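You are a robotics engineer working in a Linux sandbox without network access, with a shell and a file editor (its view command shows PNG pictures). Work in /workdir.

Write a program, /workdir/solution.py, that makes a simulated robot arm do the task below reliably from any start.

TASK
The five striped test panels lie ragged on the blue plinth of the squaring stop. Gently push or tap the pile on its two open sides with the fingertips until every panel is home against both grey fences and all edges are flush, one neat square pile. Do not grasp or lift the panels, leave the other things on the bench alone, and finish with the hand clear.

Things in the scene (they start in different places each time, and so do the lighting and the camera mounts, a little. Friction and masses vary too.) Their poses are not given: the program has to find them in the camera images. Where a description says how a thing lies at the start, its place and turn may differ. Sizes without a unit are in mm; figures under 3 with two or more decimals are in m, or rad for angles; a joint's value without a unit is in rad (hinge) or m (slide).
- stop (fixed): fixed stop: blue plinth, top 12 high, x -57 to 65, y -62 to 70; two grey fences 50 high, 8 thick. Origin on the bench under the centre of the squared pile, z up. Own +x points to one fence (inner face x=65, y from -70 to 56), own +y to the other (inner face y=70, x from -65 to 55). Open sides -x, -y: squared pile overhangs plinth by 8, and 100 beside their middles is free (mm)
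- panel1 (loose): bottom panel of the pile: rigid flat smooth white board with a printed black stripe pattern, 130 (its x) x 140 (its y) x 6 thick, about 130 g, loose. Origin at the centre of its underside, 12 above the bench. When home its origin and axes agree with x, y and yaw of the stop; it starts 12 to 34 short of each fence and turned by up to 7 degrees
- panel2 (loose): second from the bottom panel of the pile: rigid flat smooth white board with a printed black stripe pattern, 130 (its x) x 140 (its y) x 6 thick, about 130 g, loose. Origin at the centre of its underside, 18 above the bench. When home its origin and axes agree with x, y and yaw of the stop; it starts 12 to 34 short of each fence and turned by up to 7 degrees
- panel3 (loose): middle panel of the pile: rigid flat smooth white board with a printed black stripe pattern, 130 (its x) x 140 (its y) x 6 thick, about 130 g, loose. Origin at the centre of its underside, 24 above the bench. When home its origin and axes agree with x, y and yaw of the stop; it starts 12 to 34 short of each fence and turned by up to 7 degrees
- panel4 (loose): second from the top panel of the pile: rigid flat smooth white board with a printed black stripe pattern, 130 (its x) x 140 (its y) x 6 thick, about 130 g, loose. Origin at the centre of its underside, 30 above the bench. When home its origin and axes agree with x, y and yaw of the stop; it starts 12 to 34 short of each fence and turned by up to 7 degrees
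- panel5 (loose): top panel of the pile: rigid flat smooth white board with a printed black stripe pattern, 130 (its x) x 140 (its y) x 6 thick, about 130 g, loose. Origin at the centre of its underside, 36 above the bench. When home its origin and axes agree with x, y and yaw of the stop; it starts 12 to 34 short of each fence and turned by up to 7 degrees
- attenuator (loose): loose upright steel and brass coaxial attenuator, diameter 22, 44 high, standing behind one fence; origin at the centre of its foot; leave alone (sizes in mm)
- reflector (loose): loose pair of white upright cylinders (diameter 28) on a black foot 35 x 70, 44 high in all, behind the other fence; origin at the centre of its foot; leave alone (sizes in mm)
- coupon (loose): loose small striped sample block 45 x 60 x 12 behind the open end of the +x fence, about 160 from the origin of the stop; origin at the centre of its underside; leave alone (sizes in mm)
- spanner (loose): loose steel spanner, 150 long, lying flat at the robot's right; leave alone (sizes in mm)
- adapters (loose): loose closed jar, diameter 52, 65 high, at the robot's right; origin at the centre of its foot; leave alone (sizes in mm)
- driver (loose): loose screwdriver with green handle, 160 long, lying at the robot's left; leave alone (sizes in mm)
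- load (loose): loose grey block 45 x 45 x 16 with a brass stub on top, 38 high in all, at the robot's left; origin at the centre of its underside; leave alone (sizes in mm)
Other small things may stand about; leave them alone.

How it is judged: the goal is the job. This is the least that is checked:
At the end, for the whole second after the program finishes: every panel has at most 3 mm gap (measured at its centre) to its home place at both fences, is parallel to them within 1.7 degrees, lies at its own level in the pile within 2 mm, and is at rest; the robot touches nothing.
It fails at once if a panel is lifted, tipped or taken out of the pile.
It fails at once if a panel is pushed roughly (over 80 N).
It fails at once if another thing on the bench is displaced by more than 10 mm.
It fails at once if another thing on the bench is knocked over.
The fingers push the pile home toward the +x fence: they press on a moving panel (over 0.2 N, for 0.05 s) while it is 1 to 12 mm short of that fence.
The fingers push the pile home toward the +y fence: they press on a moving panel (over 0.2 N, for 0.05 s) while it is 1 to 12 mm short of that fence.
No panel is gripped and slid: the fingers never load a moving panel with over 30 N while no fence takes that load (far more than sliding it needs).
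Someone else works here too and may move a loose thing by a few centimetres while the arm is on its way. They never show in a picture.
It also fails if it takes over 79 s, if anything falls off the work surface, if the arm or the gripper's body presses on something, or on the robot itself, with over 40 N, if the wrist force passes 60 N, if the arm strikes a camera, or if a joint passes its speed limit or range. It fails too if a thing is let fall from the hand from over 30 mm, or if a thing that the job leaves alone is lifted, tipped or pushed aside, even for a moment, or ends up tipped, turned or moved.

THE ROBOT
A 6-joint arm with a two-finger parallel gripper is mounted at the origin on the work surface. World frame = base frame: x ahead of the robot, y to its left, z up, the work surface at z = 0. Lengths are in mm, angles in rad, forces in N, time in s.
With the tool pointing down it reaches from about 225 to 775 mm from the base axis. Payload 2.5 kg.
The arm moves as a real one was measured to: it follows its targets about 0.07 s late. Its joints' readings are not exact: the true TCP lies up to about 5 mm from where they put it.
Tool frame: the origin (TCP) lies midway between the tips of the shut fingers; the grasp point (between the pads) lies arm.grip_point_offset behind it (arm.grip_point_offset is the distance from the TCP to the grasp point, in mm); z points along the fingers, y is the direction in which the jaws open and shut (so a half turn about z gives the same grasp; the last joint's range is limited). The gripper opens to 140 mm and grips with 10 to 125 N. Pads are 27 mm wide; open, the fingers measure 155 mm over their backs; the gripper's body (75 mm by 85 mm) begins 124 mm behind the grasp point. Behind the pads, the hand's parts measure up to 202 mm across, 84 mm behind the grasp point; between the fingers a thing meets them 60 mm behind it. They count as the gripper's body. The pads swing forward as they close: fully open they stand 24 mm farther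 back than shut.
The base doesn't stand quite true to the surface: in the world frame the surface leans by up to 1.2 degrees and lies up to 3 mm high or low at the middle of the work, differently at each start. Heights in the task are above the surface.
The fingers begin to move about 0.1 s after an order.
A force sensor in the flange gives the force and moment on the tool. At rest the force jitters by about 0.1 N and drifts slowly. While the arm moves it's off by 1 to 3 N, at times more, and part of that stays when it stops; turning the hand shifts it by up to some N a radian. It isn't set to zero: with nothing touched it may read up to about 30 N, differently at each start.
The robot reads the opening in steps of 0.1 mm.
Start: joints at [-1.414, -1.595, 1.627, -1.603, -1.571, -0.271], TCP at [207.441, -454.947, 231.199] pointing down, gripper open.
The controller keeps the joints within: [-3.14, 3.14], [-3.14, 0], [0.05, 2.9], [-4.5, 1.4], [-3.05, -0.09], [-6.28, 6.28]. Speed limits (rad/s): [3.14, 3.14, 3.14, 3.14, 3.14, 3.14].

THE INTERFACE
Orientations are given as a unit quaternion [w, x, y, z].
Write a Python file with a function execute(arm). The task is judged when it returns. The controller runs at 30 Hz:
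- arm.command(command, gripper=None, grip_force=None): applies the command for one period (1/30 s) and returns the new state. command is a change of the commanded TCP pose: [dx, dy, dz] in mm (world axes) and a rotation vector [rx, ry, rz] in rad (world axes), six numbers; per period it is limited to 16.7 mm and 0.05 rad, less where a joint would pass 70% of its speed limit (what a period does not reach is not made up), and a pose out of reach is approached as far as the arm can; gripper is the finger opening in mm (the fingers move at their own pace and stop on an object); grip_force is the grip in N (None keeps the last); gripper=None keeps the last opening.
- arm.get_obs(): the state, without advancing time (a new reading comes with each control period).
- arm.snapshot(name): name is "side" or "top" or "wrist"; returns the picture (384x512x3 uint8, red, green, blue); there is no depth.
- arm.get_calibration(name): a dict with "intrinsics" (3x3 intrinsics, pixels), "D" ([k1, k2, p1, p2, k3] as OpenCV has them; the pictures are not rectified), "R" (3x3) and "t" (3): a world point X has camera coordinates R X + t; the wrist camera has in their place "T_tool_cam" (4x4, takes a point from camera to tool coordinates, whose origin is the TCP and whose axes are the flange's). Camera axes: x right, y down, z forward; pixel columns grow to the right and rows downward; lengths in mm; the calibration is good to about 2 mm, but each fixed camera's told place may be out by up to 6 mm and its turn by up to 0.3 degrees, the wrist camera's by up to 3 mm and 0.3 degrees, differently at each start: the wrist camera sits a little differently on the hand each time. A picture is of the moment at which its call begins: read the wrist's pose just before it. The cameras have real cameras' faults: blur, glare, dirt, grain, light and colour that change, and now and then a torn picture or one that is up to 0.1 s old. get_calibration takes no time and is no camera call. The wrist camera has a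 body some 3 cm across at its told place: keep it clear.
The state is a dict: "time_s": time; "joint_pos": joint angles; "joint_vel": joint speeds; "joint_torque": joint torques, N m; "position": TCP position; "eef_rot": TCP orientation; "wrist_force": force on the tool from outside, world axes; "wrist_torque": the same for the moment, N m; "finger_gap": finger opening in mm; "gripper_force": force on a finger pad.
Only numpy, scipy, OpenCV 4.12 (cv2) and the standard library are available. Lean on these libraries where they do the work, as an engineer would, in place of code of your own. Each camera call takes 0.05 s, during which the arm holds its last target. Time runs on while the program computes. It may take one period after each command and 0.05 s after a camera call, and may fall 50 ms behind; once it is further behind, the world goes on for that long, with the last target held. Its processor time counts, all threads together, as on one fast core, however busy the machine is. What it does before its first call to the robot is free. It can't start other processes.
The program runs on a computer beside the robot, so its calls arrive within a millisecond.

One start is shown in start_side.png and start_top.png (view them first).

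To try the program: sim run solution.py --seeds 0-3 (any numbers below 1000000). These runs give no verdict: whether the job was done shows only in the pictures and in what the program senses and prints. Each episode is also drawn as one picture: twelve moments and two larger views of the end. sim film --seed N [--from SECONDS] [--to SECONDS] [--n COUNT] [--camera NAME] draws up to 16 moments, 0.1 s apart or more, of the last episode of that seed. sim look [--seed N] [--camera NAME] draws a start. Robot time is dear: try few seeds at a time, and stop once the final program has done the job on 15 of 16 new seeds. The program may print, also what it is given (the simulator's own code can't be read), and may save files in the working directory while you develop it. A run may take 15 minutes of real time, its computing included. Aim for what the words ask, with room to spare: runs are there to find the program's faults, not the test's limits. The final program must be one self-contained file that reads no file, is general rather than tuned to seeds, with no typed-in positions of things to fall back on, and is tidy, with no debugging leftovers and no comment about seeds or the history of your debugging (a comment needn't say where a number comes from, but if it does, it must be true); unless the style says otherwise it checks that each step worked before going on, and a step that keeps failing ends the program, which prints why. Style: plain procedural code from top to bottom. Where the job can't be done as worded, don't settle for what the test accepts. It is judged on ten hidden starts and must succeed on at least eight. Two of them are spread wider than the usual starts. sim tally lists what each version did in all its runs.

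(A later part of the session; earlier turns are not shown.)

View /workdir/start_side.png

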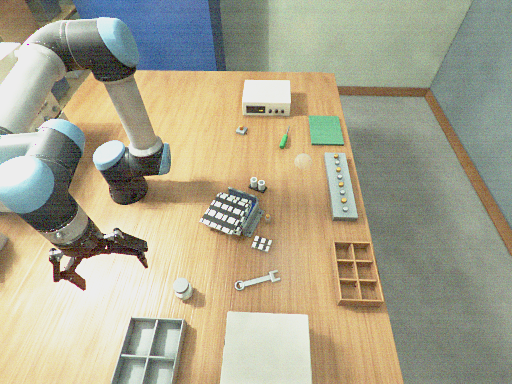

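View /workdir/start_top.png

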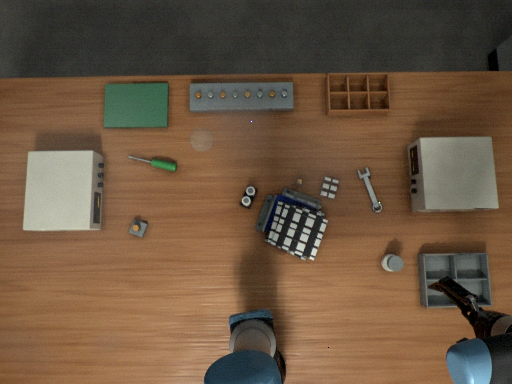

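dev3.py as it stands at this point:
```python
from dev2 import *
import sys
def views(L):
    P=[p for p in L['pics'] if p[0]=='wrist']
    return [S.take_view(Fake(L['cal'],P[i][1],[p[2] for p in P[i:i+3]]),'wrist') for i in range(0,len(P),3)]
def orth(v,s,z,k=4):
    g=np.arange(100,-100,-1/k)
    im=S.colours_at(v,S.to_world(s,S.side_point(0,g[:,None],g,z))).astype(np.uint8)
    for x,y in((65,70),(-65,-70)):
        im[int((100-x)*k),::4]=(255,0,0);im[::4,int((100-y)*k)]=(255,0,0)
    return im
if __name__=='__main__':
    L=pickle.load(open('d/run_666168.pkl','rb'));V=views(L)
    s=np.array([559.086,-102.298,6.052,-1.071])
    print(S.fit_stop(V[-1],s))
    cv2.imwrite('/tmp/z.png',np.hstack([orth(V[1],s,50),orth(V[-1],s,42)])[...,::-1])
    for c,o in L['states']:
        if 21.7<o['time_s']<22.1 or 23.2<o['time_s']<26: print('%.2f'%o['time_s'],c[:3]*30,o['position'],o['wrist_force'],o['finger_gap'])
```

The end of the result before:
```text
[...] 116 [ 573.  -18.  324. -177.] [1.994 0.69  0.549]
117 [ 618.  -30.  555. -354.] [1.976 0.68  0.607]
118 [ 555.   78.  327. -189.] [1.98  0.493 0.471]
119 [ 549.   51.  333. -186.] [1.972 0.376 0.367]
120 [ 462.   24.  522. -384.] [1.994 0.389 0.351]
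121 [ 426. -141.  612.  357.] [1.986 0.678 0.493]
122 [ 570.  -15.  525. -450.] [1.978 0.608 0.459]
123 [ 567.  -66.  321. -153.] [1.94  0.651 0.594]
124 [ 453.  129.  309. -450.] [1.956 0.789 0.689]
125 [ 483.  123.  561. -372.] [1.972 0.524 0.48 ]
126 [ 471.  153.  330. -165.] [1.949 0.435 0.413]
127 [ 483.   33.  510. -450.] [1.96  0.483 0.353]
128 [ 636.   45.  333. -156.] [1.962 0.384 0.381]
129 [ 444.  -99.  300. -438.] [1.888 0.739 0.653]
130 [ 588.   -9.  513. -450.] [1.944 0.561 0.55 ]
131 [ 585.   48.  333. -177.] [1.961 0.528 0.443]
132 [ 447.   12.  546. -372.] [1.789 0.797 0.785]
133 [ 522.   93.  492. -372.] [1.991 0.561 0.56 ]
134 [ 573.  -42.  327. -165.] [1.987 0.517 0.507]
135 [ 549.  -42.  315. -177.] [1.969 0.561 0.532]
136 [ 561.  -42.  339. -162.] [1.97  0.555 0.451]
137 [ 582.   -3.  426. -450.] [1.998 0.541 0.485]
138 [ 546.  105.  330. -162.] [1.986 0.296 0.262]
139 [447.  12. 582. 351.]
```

```bash
cd /workdir; python3 - <<'E'
from dev3 import *
from scipy.spatial.transform import Rotation as R
L=pickle.load(open(f'd/run_133315.pkl','rb'));V=views(L)
z=lambda v,x,y,w=100:cv2.resize(v['image'][y:y+w,x:x+w].astype(np.uint8),(600,600),interpolation=cv2.INTER_CUBIC)
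cv2.imwrite('/tmp/z2.png',np.vstack([np.hstack([z(V[4],110,50),z(V[5],295,50),z(V[6],65,65)]),np.hstack([z(V[7],110,50),z(V[8],295,50),z(V[1],65,65)])])[...,::-1])
s=np.array([471.3,-109.7,-.9,-1.054]);Q=R.from_euler('z',s[3]).inv()
for c,o in L['states']:
    if 43.6<o['time_s']<45.7: print('%.2f'%o['time_s'],Q.apply(c[:3]*30),Q.apply(o['position']-s[:3]),Q.apply(o['wrist_force']),Q.apply(o['wrist_torque']),o['finger_gap'])
E
sim film --seed 11 --from 43.5 --to 46.0 --n 12 --camera wrist
```

View /tmp/z2.png

```text
43.61 [-0.  8.  0.] [ -4.948 -90.352   2.486] [-11.333  -3.179  -7.825] [-0.065 -0.068  0.12 ] 60.024
43.64 [-0.  8.  0.] [ -4.951 -90.079   2.488] [-11.541  -3.168  -8.31 ] [-0.057 -0.071  0.132] 60.024
43.67 [-0.    8.   -0.08] [ -4.948 -89.813   2.489] [-11.428  -3.409  -7.772] [-0.059 -0.072  0.139] 60.024
43.71 [-0.  8.  0.] [ -4.941 -89.556   2.491] [-11.606  -2.924  -7.883] [-0.059 -0.077  0.128] 60.024
43.74 [-0.  8.  0.] [ -4.943 -89.287   2.489] [-11.696  -3.105  -7.892] [-0.075 -0.07   0.128] 60.024
43.77 [-0.  8.  0.] [ -4.945 -89.023   2.49 ] [-11.668  -2.853  -7.933] [-0.07  -0.073  0.147] 60.024
43.81 [-0.  8.  0.] [ -4.941 -88.761   2.491] [-11.705  -3.132  -7.92 ] [-0.062 -0.082  0.133] 60.024
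43.84 [-0.  8.  0.] [ -4.95  -88.489   2.487] [-11.48   -3.002  -7.679] [-0.053 -0.063  0.148] 60.024
43.88 [-0.  8.  0.] [ -4.943 -88.225   2.489] [-11.612  -3.154  -7.956] [-0.068 -0.06   0.131] 60.024
43.91 [-0.  8.  0.] [ -4.943 -87.955   2.49 ] [-11.847  -3.286  -7.962] [-0.073 -0.064  0.127] 60.024
43.94 [-0.  8.  0.] [ -4.939 -87.688   2.495] [-11.562  -2.747  -7.549] [-0.059 -0.048  0.111] 60.024
43.98 [-0.  8.  0.] [ -4.944 -87.424   2.491] [-11.42   -2.968  -7.72 ] [-0.07  -0.073  0.129] 60.024
44.01 [-0.  8.  0.] [ -4.942 -87.161   2.492] [-11.441  -2.866  -7.643] [-0.075 -0.077  0.132] 60.024
44.04 [-0.  8.  0.] [ -4.941 -86.894   2.492] [-11.823  -2.628  -8.172] [-0.087 -0.069  0.139] 60.024
44.08 [-0.     8.    -0.039] [ -4.936 -86.626   2.494] [-11.81   -2.751  -8.239] [-0.064 -0.066  0.118] 60.024
44.11 [-0.     8.    -0.059] [ -4.944 -86.357   2.489] [-11.948  -2.736  -7.965] [-0.062 -0.062  0.135] 60.024
44.14 [-0.  8.  0.] [ -4.943 -86.09    2.49 ] [-12.03   -2.926  -8.009] [-0.068 -0.069  0.143] 60.024
44.17 [-0.  8.  0.] [ -4.938 -85.825   2.491] [-11.025  -2.544  -7.802] [-0.066 -0.056  0.121] 60.024
44.21 [-0.  8.  0.] [ -4.938 -85.558   2.491] [-11.268  -2.787  -8.079] [-0.055 -0.059  0.125] 60.024
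44.24 [-0.     8.    -0.011] [ -4.937 -85.29    2.491] [-10.938  -3.206  -7.68 ] [-0.073 -0.064  0.139] 60.024
44.27 [-0.  8.  0.] [ -4.937 -85.023   2.491] [-11.7    -3.297  -7.629] [-0.056 -0.065  0.143] 60.024
44.31 [-0.  8.  0.] [ -4.938 -84.755   2.491] [-11.072  -3.214  -7.267] [-0.053 -0.055  0.126] 60.024
44.34 [-0.  8.  0.] [ -4.937 -84.491   2.491] [-11.496  -3.316  -7.277] [-0.076 -0.068  0.135] 60.024
44.38 [-0.  8.  0.] [ -4.945 -84.226   2.485] [-11.555  -2.884  -8.249] [-0.058 -0.079  0.131] 60.024
44.41 [-0.     8.    -0.062] [ -4.938 -83.955   2.49 ] [-11.828  -3.404  -7.941] [-0.08  -0.065  0.13 ] 60.024
44.44 [-0.  8.  0.] [ -4.939 -83.687   2.49 ] [-11.762  -3.109  -8.189] [-0.078 -0.066  0.139] 60.024
44.48 [-0.     8.    -0.044] [ -4.944 -83.426   2.484] [-11.536  -3.338  -8.099] [-0.061 -0.067  0.124] 60.024
44.51 [-0.     8.    -0.017] [ -4.94  -83.155   2.488] [-11.388  -3.255  -7.935] [-0.059 -0.065  0.123] 60.024
44.54 [-0.  8.  0.] [ -4.937 -82.894   2.488] [-11.64   -2.867  -8.147] [-0.065 -0.074  0.135] 60.024
44.58 [-0.     8.    -0.031] [ -4.939 -82.625   2.487] [-11.878  -2.972  -7.88 ] [-0.059 -0.072  0.122] 60.024
44.61 [-0.  8.  0.] [ -4.946 -82.359   2.48 ] [-11.735  -3.135  -7.412] [-0.066 -0.054  0.124] 60.024
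44.64 [-0.  8.  0.] [ -4.939 -82.127   2.482] [-11.844  -4.18   -7.319] [-0.342 -0.057  0.133] 60.024
44.67 [-0.  8.  0.] [ -4.927 -81.948   2.473] [-11.973  -5.986  -5.63 ] [-1.025  0.108  0.118] 60.024
44.71 [-0.     8.     0.274] [ -4.922 -81.889   2.468] [-13.092  -8.707  -3.547] [-1.834  0.409  0.118] 60.024
44.74 [-0.     7.944  0.899] [ -4.915 -81.835   2.473] [-13.946 -10.955  -2.217] [-2.53   0.629  0.125] 60.024
44.77 [-0.     6.446  1.298] [ -4.91  -81.787   2.484] [-14.127 -13.27   -1.125] [-3.18   0.765  0.117] 60.024
44.81 [-0.     4.902  1.625] [ -4.912 -81.754   2.499] [-14.418 -14.26   -1.178] [-3.649  0.821  0.142] 60.024
44.84 [-0.     4.243  1.609] [ -4.92  -81.724   2.518] [-13.945 -15.771  -1.398] [-4.078  0.761  0.135] 60.024
44.88 [-0.     3.235  1.544] [ -4.926 -81.703   2.532] [-13.508 -16.99   -1.948] [-4.363  0.7    0.141] 60.024
44.91 [-0.     2.423  1.379] [ -4.939 -81.689   2.547] [-13.786 -17.401  -2.709] [-4.56   0.637  0.147] 60.024
44.94 [-0.     2.148  1.15 ] [ -4.949 -81.676   2.561] [-13.543 -17.967  -3.185] [-4.705  0.548  0.13 ] 60.024
44.98 [-0.     2.     1.007] [ -4.963 -81.669   2.568] [-13.29  -18.231  -3.758] [-4.82   0.461  0.137] 60.024
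45.01 [-0.     2.     0.835] [ -4.965 -81.652   2.579] [-12.949 -19.078  -4.15 ] [-4.927  0.406  0.124] 60.024
45.04 [-0.     2.     0.718] [ -4.976 -81.649   2.58 ] [-12.86  -19.067  -4.507] [-5.055  0.396  0.142] 60.024
45.08 [-0.     2.     0.611] [ -4.979 -81.638   2.588] [-13.098 -19.43   -4.471] [-5.19   0.37   0.146] 60.024
45.11 [-0.     2.     0.622] [ -4.981 -81.622   2.597] [-13.148 -20.181  -4.442] [-5.351  0.357  0.142] 60.024
45.14 [-0.    2.    0.63] [ -4.98  -81.614   2.602] [-13.051 -20.671  -4.781] [-5.489  0.357  0.141] 60.024
45.17 [ 0.  -8.4  0. ] [ -4.982 -81.624   2.606] [-13.142 -20.404  -4.971] [-5.511  0.325  0.149] 60.024
45.21 [  0.  -22.8   0. ] [ -4.957 -81.727   2.612] [-12.472 -18.265  -6.879] [-4.758  0.138  0.138] 60.024
45.24 [  0.  -33.6   0. ] [ -4.984 -81.862   2.622] [-10.809 -12.054  -9.745] [-2.881 -0.255  0.114] 60.024
45.27 [  0.  -40.8   0. ] [ -4.98  -82.068   2.701] [-10.961  -4.552  -8.931] [-0.56  -0.178  0.096] 60.024
45.31 [  0.  -44.4   0. ] [ -4.942 -82.55    2.847] [-11.149  -2.513  -7.869] [ 0.009 -0.065  0.128] 60.024
45.34 [  0.  -44.4   0. ] [ -4.988 -83.693   2.867] [-11.421  -2.637  -8.046] [-0.028 -0.059  0.129] 60.024
45.38 [  0.  -40.8   0. ] [ -4.965 -85.059   2.912] [-11.459  -2.276  -7.495] [-0.063 -0.081  0.128] 60.024
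45.41 [  0.  -33.6   0. ] [ -4.952 -86.447   2.929] [-11.361  -2.471  -7.407] [-0.082 -0.08   0.121] 60.024
45.44 [  0.  -22.8   0. ] [ -4.926 -87.692   2.959] [-11.491  -2.968  -7.451] [-0.132 -0.075  0.127] 60.024
45.48 [ 0.  -8.4  0. ] [ -4.901 -88.672   2.981] [-11.337  -2.942  -8.149] [-0.131 -0.06   0.12 ] 60.024
45.51 [0. 0. 0.] [ -4.925 -89.307   2.965] [-11.189  -2.904  -7.637] [-0.146 -0.068  0.131] 60.024
45.54 [0. 0. 0.] [ -4.937 -89.582   2.962] [-11.563  -2.85   -8.225] [-0.101 -0.057  0.131] 60.024
45.58 [0. 0. 0.] [ -4.929 -89.662   2.966] [-11.081  -2.804  -8.241] [-0.075 -0.067  0.118] 60.024
45.61 [0. 0. 0.] [ -4.925 -89.677   2.971] [-11.23   -2.691  -8.001] [-0.07  -0.062  0.137] 60.024
45.64 [0. 0. 0.] [ -4.92  -89.675   2.971] [-11.296  -2.528  -7.719] [-0.061 -0.063  0.127] 60.024
45.67 [0. 0. 0.] [ -4.926 -89.663   2.967] [-11.551  -2.507  -7.685] [-0.066 -0.076  0.122] 60.024
picture: /workdir/pics/part_0_11.png
```

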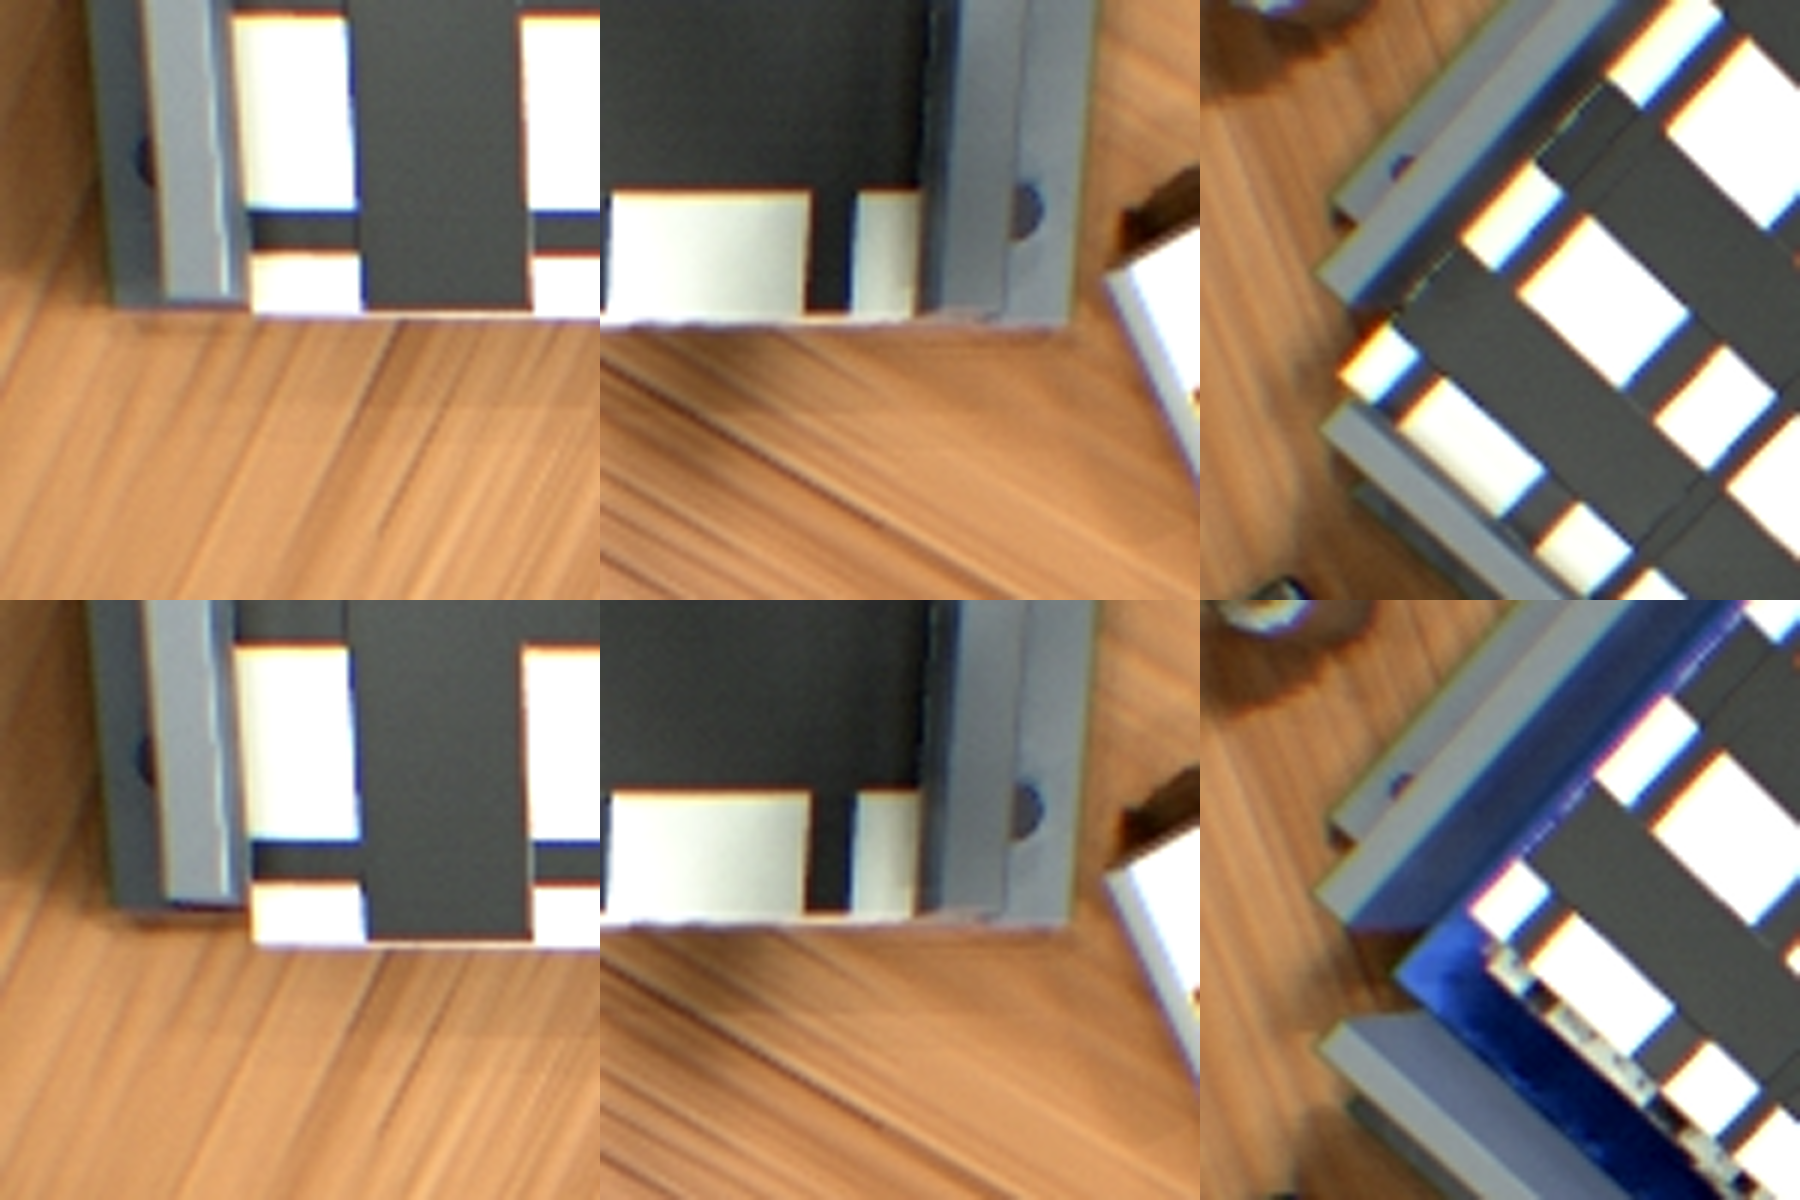

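```bash
cd /workdir; python3 - <<'E'
from dev3 import *
from scipy.spatial.transform import Rotation as R
L=pickle.load(open(f'd/run_133315.pkl','rb'))
s=np.array([471.3,-109.7,-.9,-1.054]);Q=R.from_euler('z',s[3]).inv()
for c,o in L['states']:
    if 16.0<o['time_s']<17.3 or 36.3<o['time_s']<38.3: print('%.2f'%o['time_s'],Q.apply(c[:3]*30),Q.apply(o['position']-s[:3]),Q.apply(o['wrist_force']),Q.apply(o['wrist_torque']),o['finger_gap'])
E
sim film --seed 11 --from 36.5 --to 38.0 --n 16 --camera wrist
```

```text
16.02 [-22.8  -0.    0. ] [-74.997 -14.909   1.985] [-26.272  -3.525  -7.694] [ 0.602  4.859 -0.172] 60.024
16.06 [-33.6  -0.    0. ] [-75.129 -14.941   2.032] [-20.693  -3.444 -10.926] [ 0.679  3.065 -0.122] 60.024
16.09 [-40.8  -0.    0. ] [-75.322 -14.981   2.195] [-14.88   -4.451  -9.396] [ 0.286  1.21  -0.053] 60.024
16.12 [-44.4  -0.    0. ] [-75.615 -14.992   2.494] [-9.958 -5.455 -7.962] [-0.008 -0.065 -0.021] 60.024
16.16 [-44.4  -0.    0. ] [-76.489 -14.97    2.699] [-10.51   -5.519  -7.551] [ 0.011  0.002 -0.021] 60.024
16.19 [-40.8  -0.    0. ] [-77.838 -14.995   2.732] [-11.091  -5.751  -7.782] [ 0.002  0.043 -0.017] 60.024
16.23 [-33.6  -0.    0. ] [-79.188 -14.979   2.775] [-10.671  -5.566  -8.475] [ 0.012  0.063 -0.022] 60.024
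16.26 [-22.8  -0.    0. ] [-80.364 -14.931   2.851] [-10.571  -5.656  -8.2  ] [ 0.013  0.096 -0.032] 60.024
16.29 [-8.4 -0.   0. ] [-81.396 -14.949   2.835] [-11.251  -5.361  -7.734] [ 0.006  0.116 -0.026] 60.024
16.32 [0. 0. 0.] [-82.04  -14.957   2.826] [-10.991  -5.406  -7.792] [ 0.006  0.12  -0.034] 60.024
16.36 [0. 0. 0.] [-82.311 -14.957   2.836] [-10.996  -5.2    -7.978] [ 0.003  0.069 -0.014] 60.024
16.39 [0. 0. 0.] [-82.384 -14.95    2.845] [-10.715  -5.306  -7.845] [ 0.008  0.063 -0.032] 60.024
16.43 [0. 0. 0.] [-82.386 -14.951   2.846] [-10.583  -5.617  -7.843] [ 0.     0.047 -0.017] 60.024
16.46 [0. 0. 0.] [-82.374 -14.959   2.843] [-10.557  -5.761  -8.087] [-0.001  0.051 -0.024] 60.024
16.49 [0. 0. 0.] [-82.37  -14.956   2.838] [-10.11   -5.609  -8.31 ] [ 0.012  0.047 -0.029] 60.024
16.52 [ 0.     0.    41.952] [-82.421 -15.005   2.882] [-10.559  -5.387  -8.547] [ 0.004  0.036 -0.026] 60.024
16.56 [  0.      0.    116.785] [-82.538 -15.106   3.548] [-10.582  -5.747 -10.216] [ 0.012  0.038 -0.023] 60.024
16.59 [  0.      0.    178.012] [-82.767 -15.287   5.712] [-10.753  -5.837 -10.937] [-0.01   0.061 -0.036] 60.024
16.62 [  0.      0.    225.633] [-82.909 -15.406   9.886] [-11.179  -5.822 -10.792] [-0.013  0.064 -0.02 ] 60.024
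16.66 [  0.      0.    259.648] [-82.912 -15.414  15.98 ] [-11.564  -6.205 -10.024] [-0.01   0.056 -0.01 ] 60.024
16.69 [  0.      0.    280.057] [-82.818 -15.341  23.625] [-11.132  -6.233  -9.23 ] [ 0.01   0.052 -0.029] 60.024
16.73 [  0.     0.   286.86] [-82.682 -15.232  32.36 ] [-11.408  -6.42   -8.91 ] [ 0.001  0.064 -0.022] 60.024
16.76 [  0.      0.    280.057] [-82.526 -15.108  41.71 ] [-11.763  -6.289  -8.343] [-0.008  0.056 -0.022] 60.024
16.79 [  0.      0.    259.648] [-82.373 -14.987  51.203] [-10.981  -6.691  -7.85 ] [-0.004  0.044 -0.035] 60.024
16.82 [  0.      0.    225.633] [-82.226 -14.87   60.376] [-11.401  -6.178  -7.359] [-0.001  0.065 -0.032] 60.024
16.86 [  0.      0.    178.012] [-82.099 -14.768  68.754] [-10.904  -5.41   -5.406] [ 0.007  0.06  -0.027] 60.024
16.89 [  0.      0.    116.785] [-81.974 -14.672  75.884] [-10.915  -5.026  -5.381] [ 0.011  0.047 -0.031] 60.024
16.93 [ 0.     0.    41.952] [-81.857 -14.583  81.301] [-11.056  -5.764  -5.095] [-0.002  0.053 -0.043] 60.024
16.96 [0. 0. 0.] [-81.76  -14.503  84.624] [-10.688  -5.415  -5.761] [-0.002  0.047 -0.028] 60.024
16.99 [0. 0. 0.] [-81.784 -14.525  86.015] [-10.839  -5.43   -6.837] [ 0.01   0.041 -0.031] 60.024
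17.02 [0. 0. 0.] [-81.969 -14.658  86.284] [-10.777  -5.86   -7.471] [-0.014  0.05  -0.03 ] 60.024
17.06 [0. 0. 0.] [-82.139 -14.796  86.201] [-10.54   -5.905  -8.231] [-0.006  0.036 -0.032] 60.024
17.09 [0. 0. 0.] [-82.252 -14.878  86.075] [-11.033  -5.399  -8.024] [-0.002  0.073 -0.017] 60.024
17.12 [0. 0. 0.] [-82.288 -14.91   85.993] [-10.549  -6.071  -8.377] [ 0.004  0.047 -0.03 ] 60.024
17.16 [ 2.273 -4.072 -0.029] [-82.312 -14.962  85.929] [-10.344  -5.962  -7.97 ] [ 0.022  0.061 -0.034] 60.024
17.19 [  6.709 -12.017  -0.086] [-82.263 -15.068  85.899] [-10.497  -5.593  -8.25 ] [ 0.027  0.072 -0.048] 60.024
17.23 [ 10.977 -19.662  -0.14 ] [-82.154 -15.297  85.881] [-11.18   -5.642  -8.016] [ 0.039  0.072 -0.025] 60.024
17.26 [ 15.077 -27.007  -0.193] [-81.908 -15.761  85.868] [-11.393  -5.697  -8.222] [ 0.042  0.082 -0.04 ] 60.024
17.29 [ 19.01  -34.052  -0.243] [-81.526 -16.461  85.853] [-10.881  -5.581  -7.733] [ 0.061  0.066 -0.034] 60.024
36.33 [2.81  0.    1.938] [-74.987  -4.893   1.441] [-24.371  -6.175  -1.214] [-0.195  4.205 -0.267] 60.024
36.36 [3.016 0.    1.536] [-74.975  -4.9     1.455] [-24.82   -6.489  -2.   ] [-0.104  4.284 -0.273] 60.024
36.39 [2.717 0.    1.3  ] [-74.96   -4.897   1.471] [-25.411  -5.739  -2.337] [-0.037  4.4   -0.28 ] 60.024
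36.42 [2.323 0.    1.199] [-74.949  -4.903   1.475] [-25.997  -5.936  -2.203] [-0.028  4.581 -0.276] 60.024
36.46 [2.    0.    1.239] [-74.951  -4.906   1.48 ] [-26.064  -5.635  -2.202] [ 0.007  4.695 -0.288] 60.024
36.49 [2.    0.    1.239] [-74.935  -4.907   1.493] [-26.613  -5.853  -2.673] [ 0.045  4.779 -0.293] 60.024
36.52 [2.    0.    1.098] [-74.928  -4.908   1.503] [-26.765  -5.178  -2.918] [ 0.094  4.861 -0.295] 60.024
36.56 [2.    0.    1.024] [-74.92   -4.908   1.513] [-27.081  -5.405  -3.258] [ 0.13   4.934 -0.277] 60.024
36.59 [2.    0.    0.922] [-74.917  -4.912   1.518] [-27.423  -5.47   -3.147] [ 0.157  5.065 -0.296] 60.024
36.62 [2.    0.    0.956] [-74.91   -4.913   1.521] [-27.59   -5.581  -4.152] [ 0.194  5.176 -0.302] 60.024
36.66 [2.    0.    0.654] [-74.904  -4.915   1.528] [-28.187  -5.093  -3.62 ] [ 0.203  5.288 -0.314] 60.024
36.69 [2.    0.    0.814] [-74.895  -4.919   1.53 ] [-28.151  -5.123  -3.601] [ 0.198  5.404 -0.306] 60.024
36.73 [2.   0.   0.82] [-74.886  -4.918   1.538] [-28.986  -5.202  -3.363] [ 0.225  5.52  -0.308] 60.024
36.76 [-8.4 -0.   0. ] [-74.893  -4.917   1.542] [-28.622  -5.218  -3.479] [ 0.223  5.537 -0.318] 60.024
36.79 [-22.8  -0.    0. ] [-75.001  -4.88    1.561] [-25.888  -4.384  -6.335] [ 0.474  4.701 -0.292] 60.024
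36.83 [-33.6  -0.    0. ] [-75.14   -4.901   1.595] [-19.655  -3.863 -10.125] [ 0.714  2.888 -0.186] 60.024
36.86 [-40.8  -0.    0. ] [-75.333  -4.923   1.758] [-13.935  -5.497  -9.704] [ 0.28   0.999 -0.092] 60.024
36.89 [-44.4  -0.    0. ] [-75.673  -4.966   2.016] [-10.021  -6.087  -8.198] [-0.004 -0.063 -0.019] 60.024
36.92 [-44.4  -0.    0. ] [-76.623  -4.956   2.181] [-10.085  -6.212  -8.001] [ 0.004  0.001 -0.026] 60.024
36.96 [-40.8  -0.    0. ] [-77.983  -4.985   2.204] [-10.893  -5.907  -8.506] [-0.     0.041 -0.027] 60.024
36.99 [-33.6  -0.    0. ] [-79.352  -4.983   2.235] [-10.646  -6.07   -8.218] [ 0.016  0.063 -0.035] 60.024
37.02 [-22.8  -0.    0. ] [-80.538  -4.929   2.304] [-11.408  -5.763  -7.984] [ 0.008  0.083 -0.022] 60.024
37.06 [-8.4 -0.   0. ] [-81.563  -4.948   2.291] [-10.965  -5.762  -8.474] [ 0.011  0.138 -0.033] 60.024
37.09 [0. 0. 0.] [-82.214  -4.959   2.278] [-11.342  -5.91   -8.309] [ 0.     0.124 -0.028] 60.024
37.12 [0. 0. 0.] [-82.478  -4.954   2.294] [-10.835  -6.05   -7.62 ] [ 0.009  0.069 -0.03 ] 60.024
37.16 [0. 0. 0.] [-82.551  -4.953   2.295] [-10.79   -6.333  -7.835] [ 0.007  0.059 -0.028] 60.024
37.19 [0. 0. 0.] [-82.557  -4.957   2.296] [-10.787  -6.348  -8.09 ] [ 0.007  0.042 -0.034] 60.024
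37.23 [0. 0. 0.] [-82.546  -4.954   2.297] [-11.049  -5.695  -7.739] [ 0.007  0.035 -0.039] 60.024
37.26 [0. 0. 0.] [-82.535  -4.958   2.293] [-11.002  -5.92   -8.174] [-0.002  0.055 -0.024] 60.024
37.29 [ 0.     0.    42.169] [-82.589  -5.005   2.337] [-11.021  -5.918  -8.486] [ 0.011  0.037 -0.02 ] 60.024
37.33 [  0.      0.    117.391] [-82.709  -5.113   3.002] [-10.941  -5.649 -10.13 ] [ 0.01   0.026 -0.035] 60.024
37.36 [  0.      0.    178.935] [-82.924  -5.298   5.179] [-10.344  -5.55  -10.309] [-0.011  0.057 -0.006] 60.024
37.39 [  0.      0.    226.803] [-83.07   -5.418   9.368] [-10.901  -6.264 -10.915] [-0.015  0.062 -0.035] 60.024
37.42 [  0.      0.    260.995] [-83.07   -5.424  15.497] [-10.991  -5.592  -9.973] [-0.004  0.058 -0.031] 60.024
37.46 [  0.     0.   281.51] [-82.98   -5.351  23.179] [-11.042  -5.704  -8.94 ] [ 0.002  0.051 -0.037] 60.024
37.49 [  0.      0.    288.348] [-82.847  -5.24   31.96 ] [-11.009  -6.082  -9.077] [ 0.008  0.051 -0.03 ] 60.024
37.52 [  0.     0.   281.51] [-82.691  -5.111  41.363] [-10.658  -6.489  -8.527] [ 0.003  0.06  -0.026] 60.024
37.56 [  0.      0.    260.995] [-82.542  -4.988  50.906] [-11.341  -6.191  -7.823] [ 0.002  0.046 -0.028] 60.024
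37.59 [  0.      0.    226.803] [-82.397  -4.868  60.126] [-10.672  -5.81   -7.23 ] [-0.005  0.055 -0.025] 60.024
37.62 [  0.      0.    178.935] [-82.271  -4.761  68.55 ] [-10.979  -4.966  -6.371] [-0.014  0.043 -0.04 ] 60.024
37.66 [  0.      0.    117.391] [-82.148  -4.663  75.72 ] [-10.957  -5.798  -6.622] [ 0.006  0.042 -0.026] 60.024
37.69 [ 0.     0.    42.169] [-82.034  -4.566  81.169] [-11.522  -5.747  -5.542] [ 0.016  0.043 -0.022] 60.024
37.73 [0. 0. 0.] [-81.929  -4.488  84.513] [-10.644  -6.164  -5.397] [ 0.008  0.033 -0.02 ] 60.024
37.76 [0. 0. 0.] [-81.962  -4.512  85.904] [-10.798  -5.798  -6.618] [-0.006  0.034 -0.028] 60.024
37.79 [0. 0. 0.] [-82.136  -4.649  86.182] [-10.803  -5.785  -7.806] [-0.004  0.06  -0.027] 60.024
37.83 [0. 0. 0.] [-82.314  -4.793  86.092] [-11.05   -6.043  -8.395] [-0.003  0.055 -0.02 ] 60.024
37.86 [0. 0. 0.] [-82.419  -4.878  85.965] [-11.343  -5.988  -7.727] [ 0.002  0.03  -0.024] 60.024
37.89 [0. 0. 0.] [-82.456  -4.912  85.878] [-11.294  -6.115  -7.829] [ 0.016  0.055 -0.03 ] 60.024
37.92 [ 2.278 -4.366 -0.026] [-82.478  -4.958  85.819] [-11.063  -5.96   -7.662] [ 0.014  0.05  -0.013] 60.024
37.96 [  6.723 -12.884  -0.076] [-82.423  -5.071  85.789] [-10.671  -5.406  -7.935] [ 0.039  0.069 -0.037] 60.024
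37.99 [ 11.    -21.081  -0.124] [-82.323  -5.321  85.766] [-11.044  -6.015  -7.877] [ 0.062  0.075 -0.034] 60.024
38.02 [ 15.11  -28.956  -0.171] [-82.074  -5.816  85.754] [-11.808  -5.614  -8.159] [ 0.052  0.083 -0.023] 60.024
38.06 [ 19.051 -36.51   -0.215] [-81.69   -6.574  85.74 ] [-11.379  -5.46   -7.767] [ 0.051  0.064 -0.025] 60.024
38.09 [ 22.825 -43.742  -0.258] [-81.16   -7.592  85.729] [-11.781  -5.243  -8.166] [ 0.041  0.046 -0.013] 60.024
38.12 [ 26.432 -50.653  -0.298] [-80.505  -8.864  85.715] [-10.935  -5.241  -8.444] [ 0.068  0.07  -0.031] 60.024
38.16 [ 29.87  -57.242  -0.337] [-79.72  -10.378  85.704] [-11.131  -5.302  -8.216] [ 0.054  0.064 -0.011] 60.024
38.19 [ 33.141 -63.51   -0.374] [-78.826 -12.125  85.689] [-11.46   -5.878  -8.092] [ 0.035  0.065 -0.009] 60.024
38.23 [ 36.244 -69.457  -0.409] [-77.805 -14.088  85.669] [-11.46   -5.599  -8.686] [ 0.014  0.042 -0.011] 60.024
38.26 [ 39.179 -75.082  -0.442] [-76.698 -16.27   85.622] [-11.358  -4.989  -8.456] [ 0.021  0.066 -0.005] 60.024
38.29 [ 41.947 -80.386  -0.473] [-75.438 -18.613  85.635] [-11.059  -4.801  -8.273] [ 0.023  0.053 -0.007] 60.024
picture: /workdir/pics/part_1_11.png
```

View /workdir/pics/part_1_11.png

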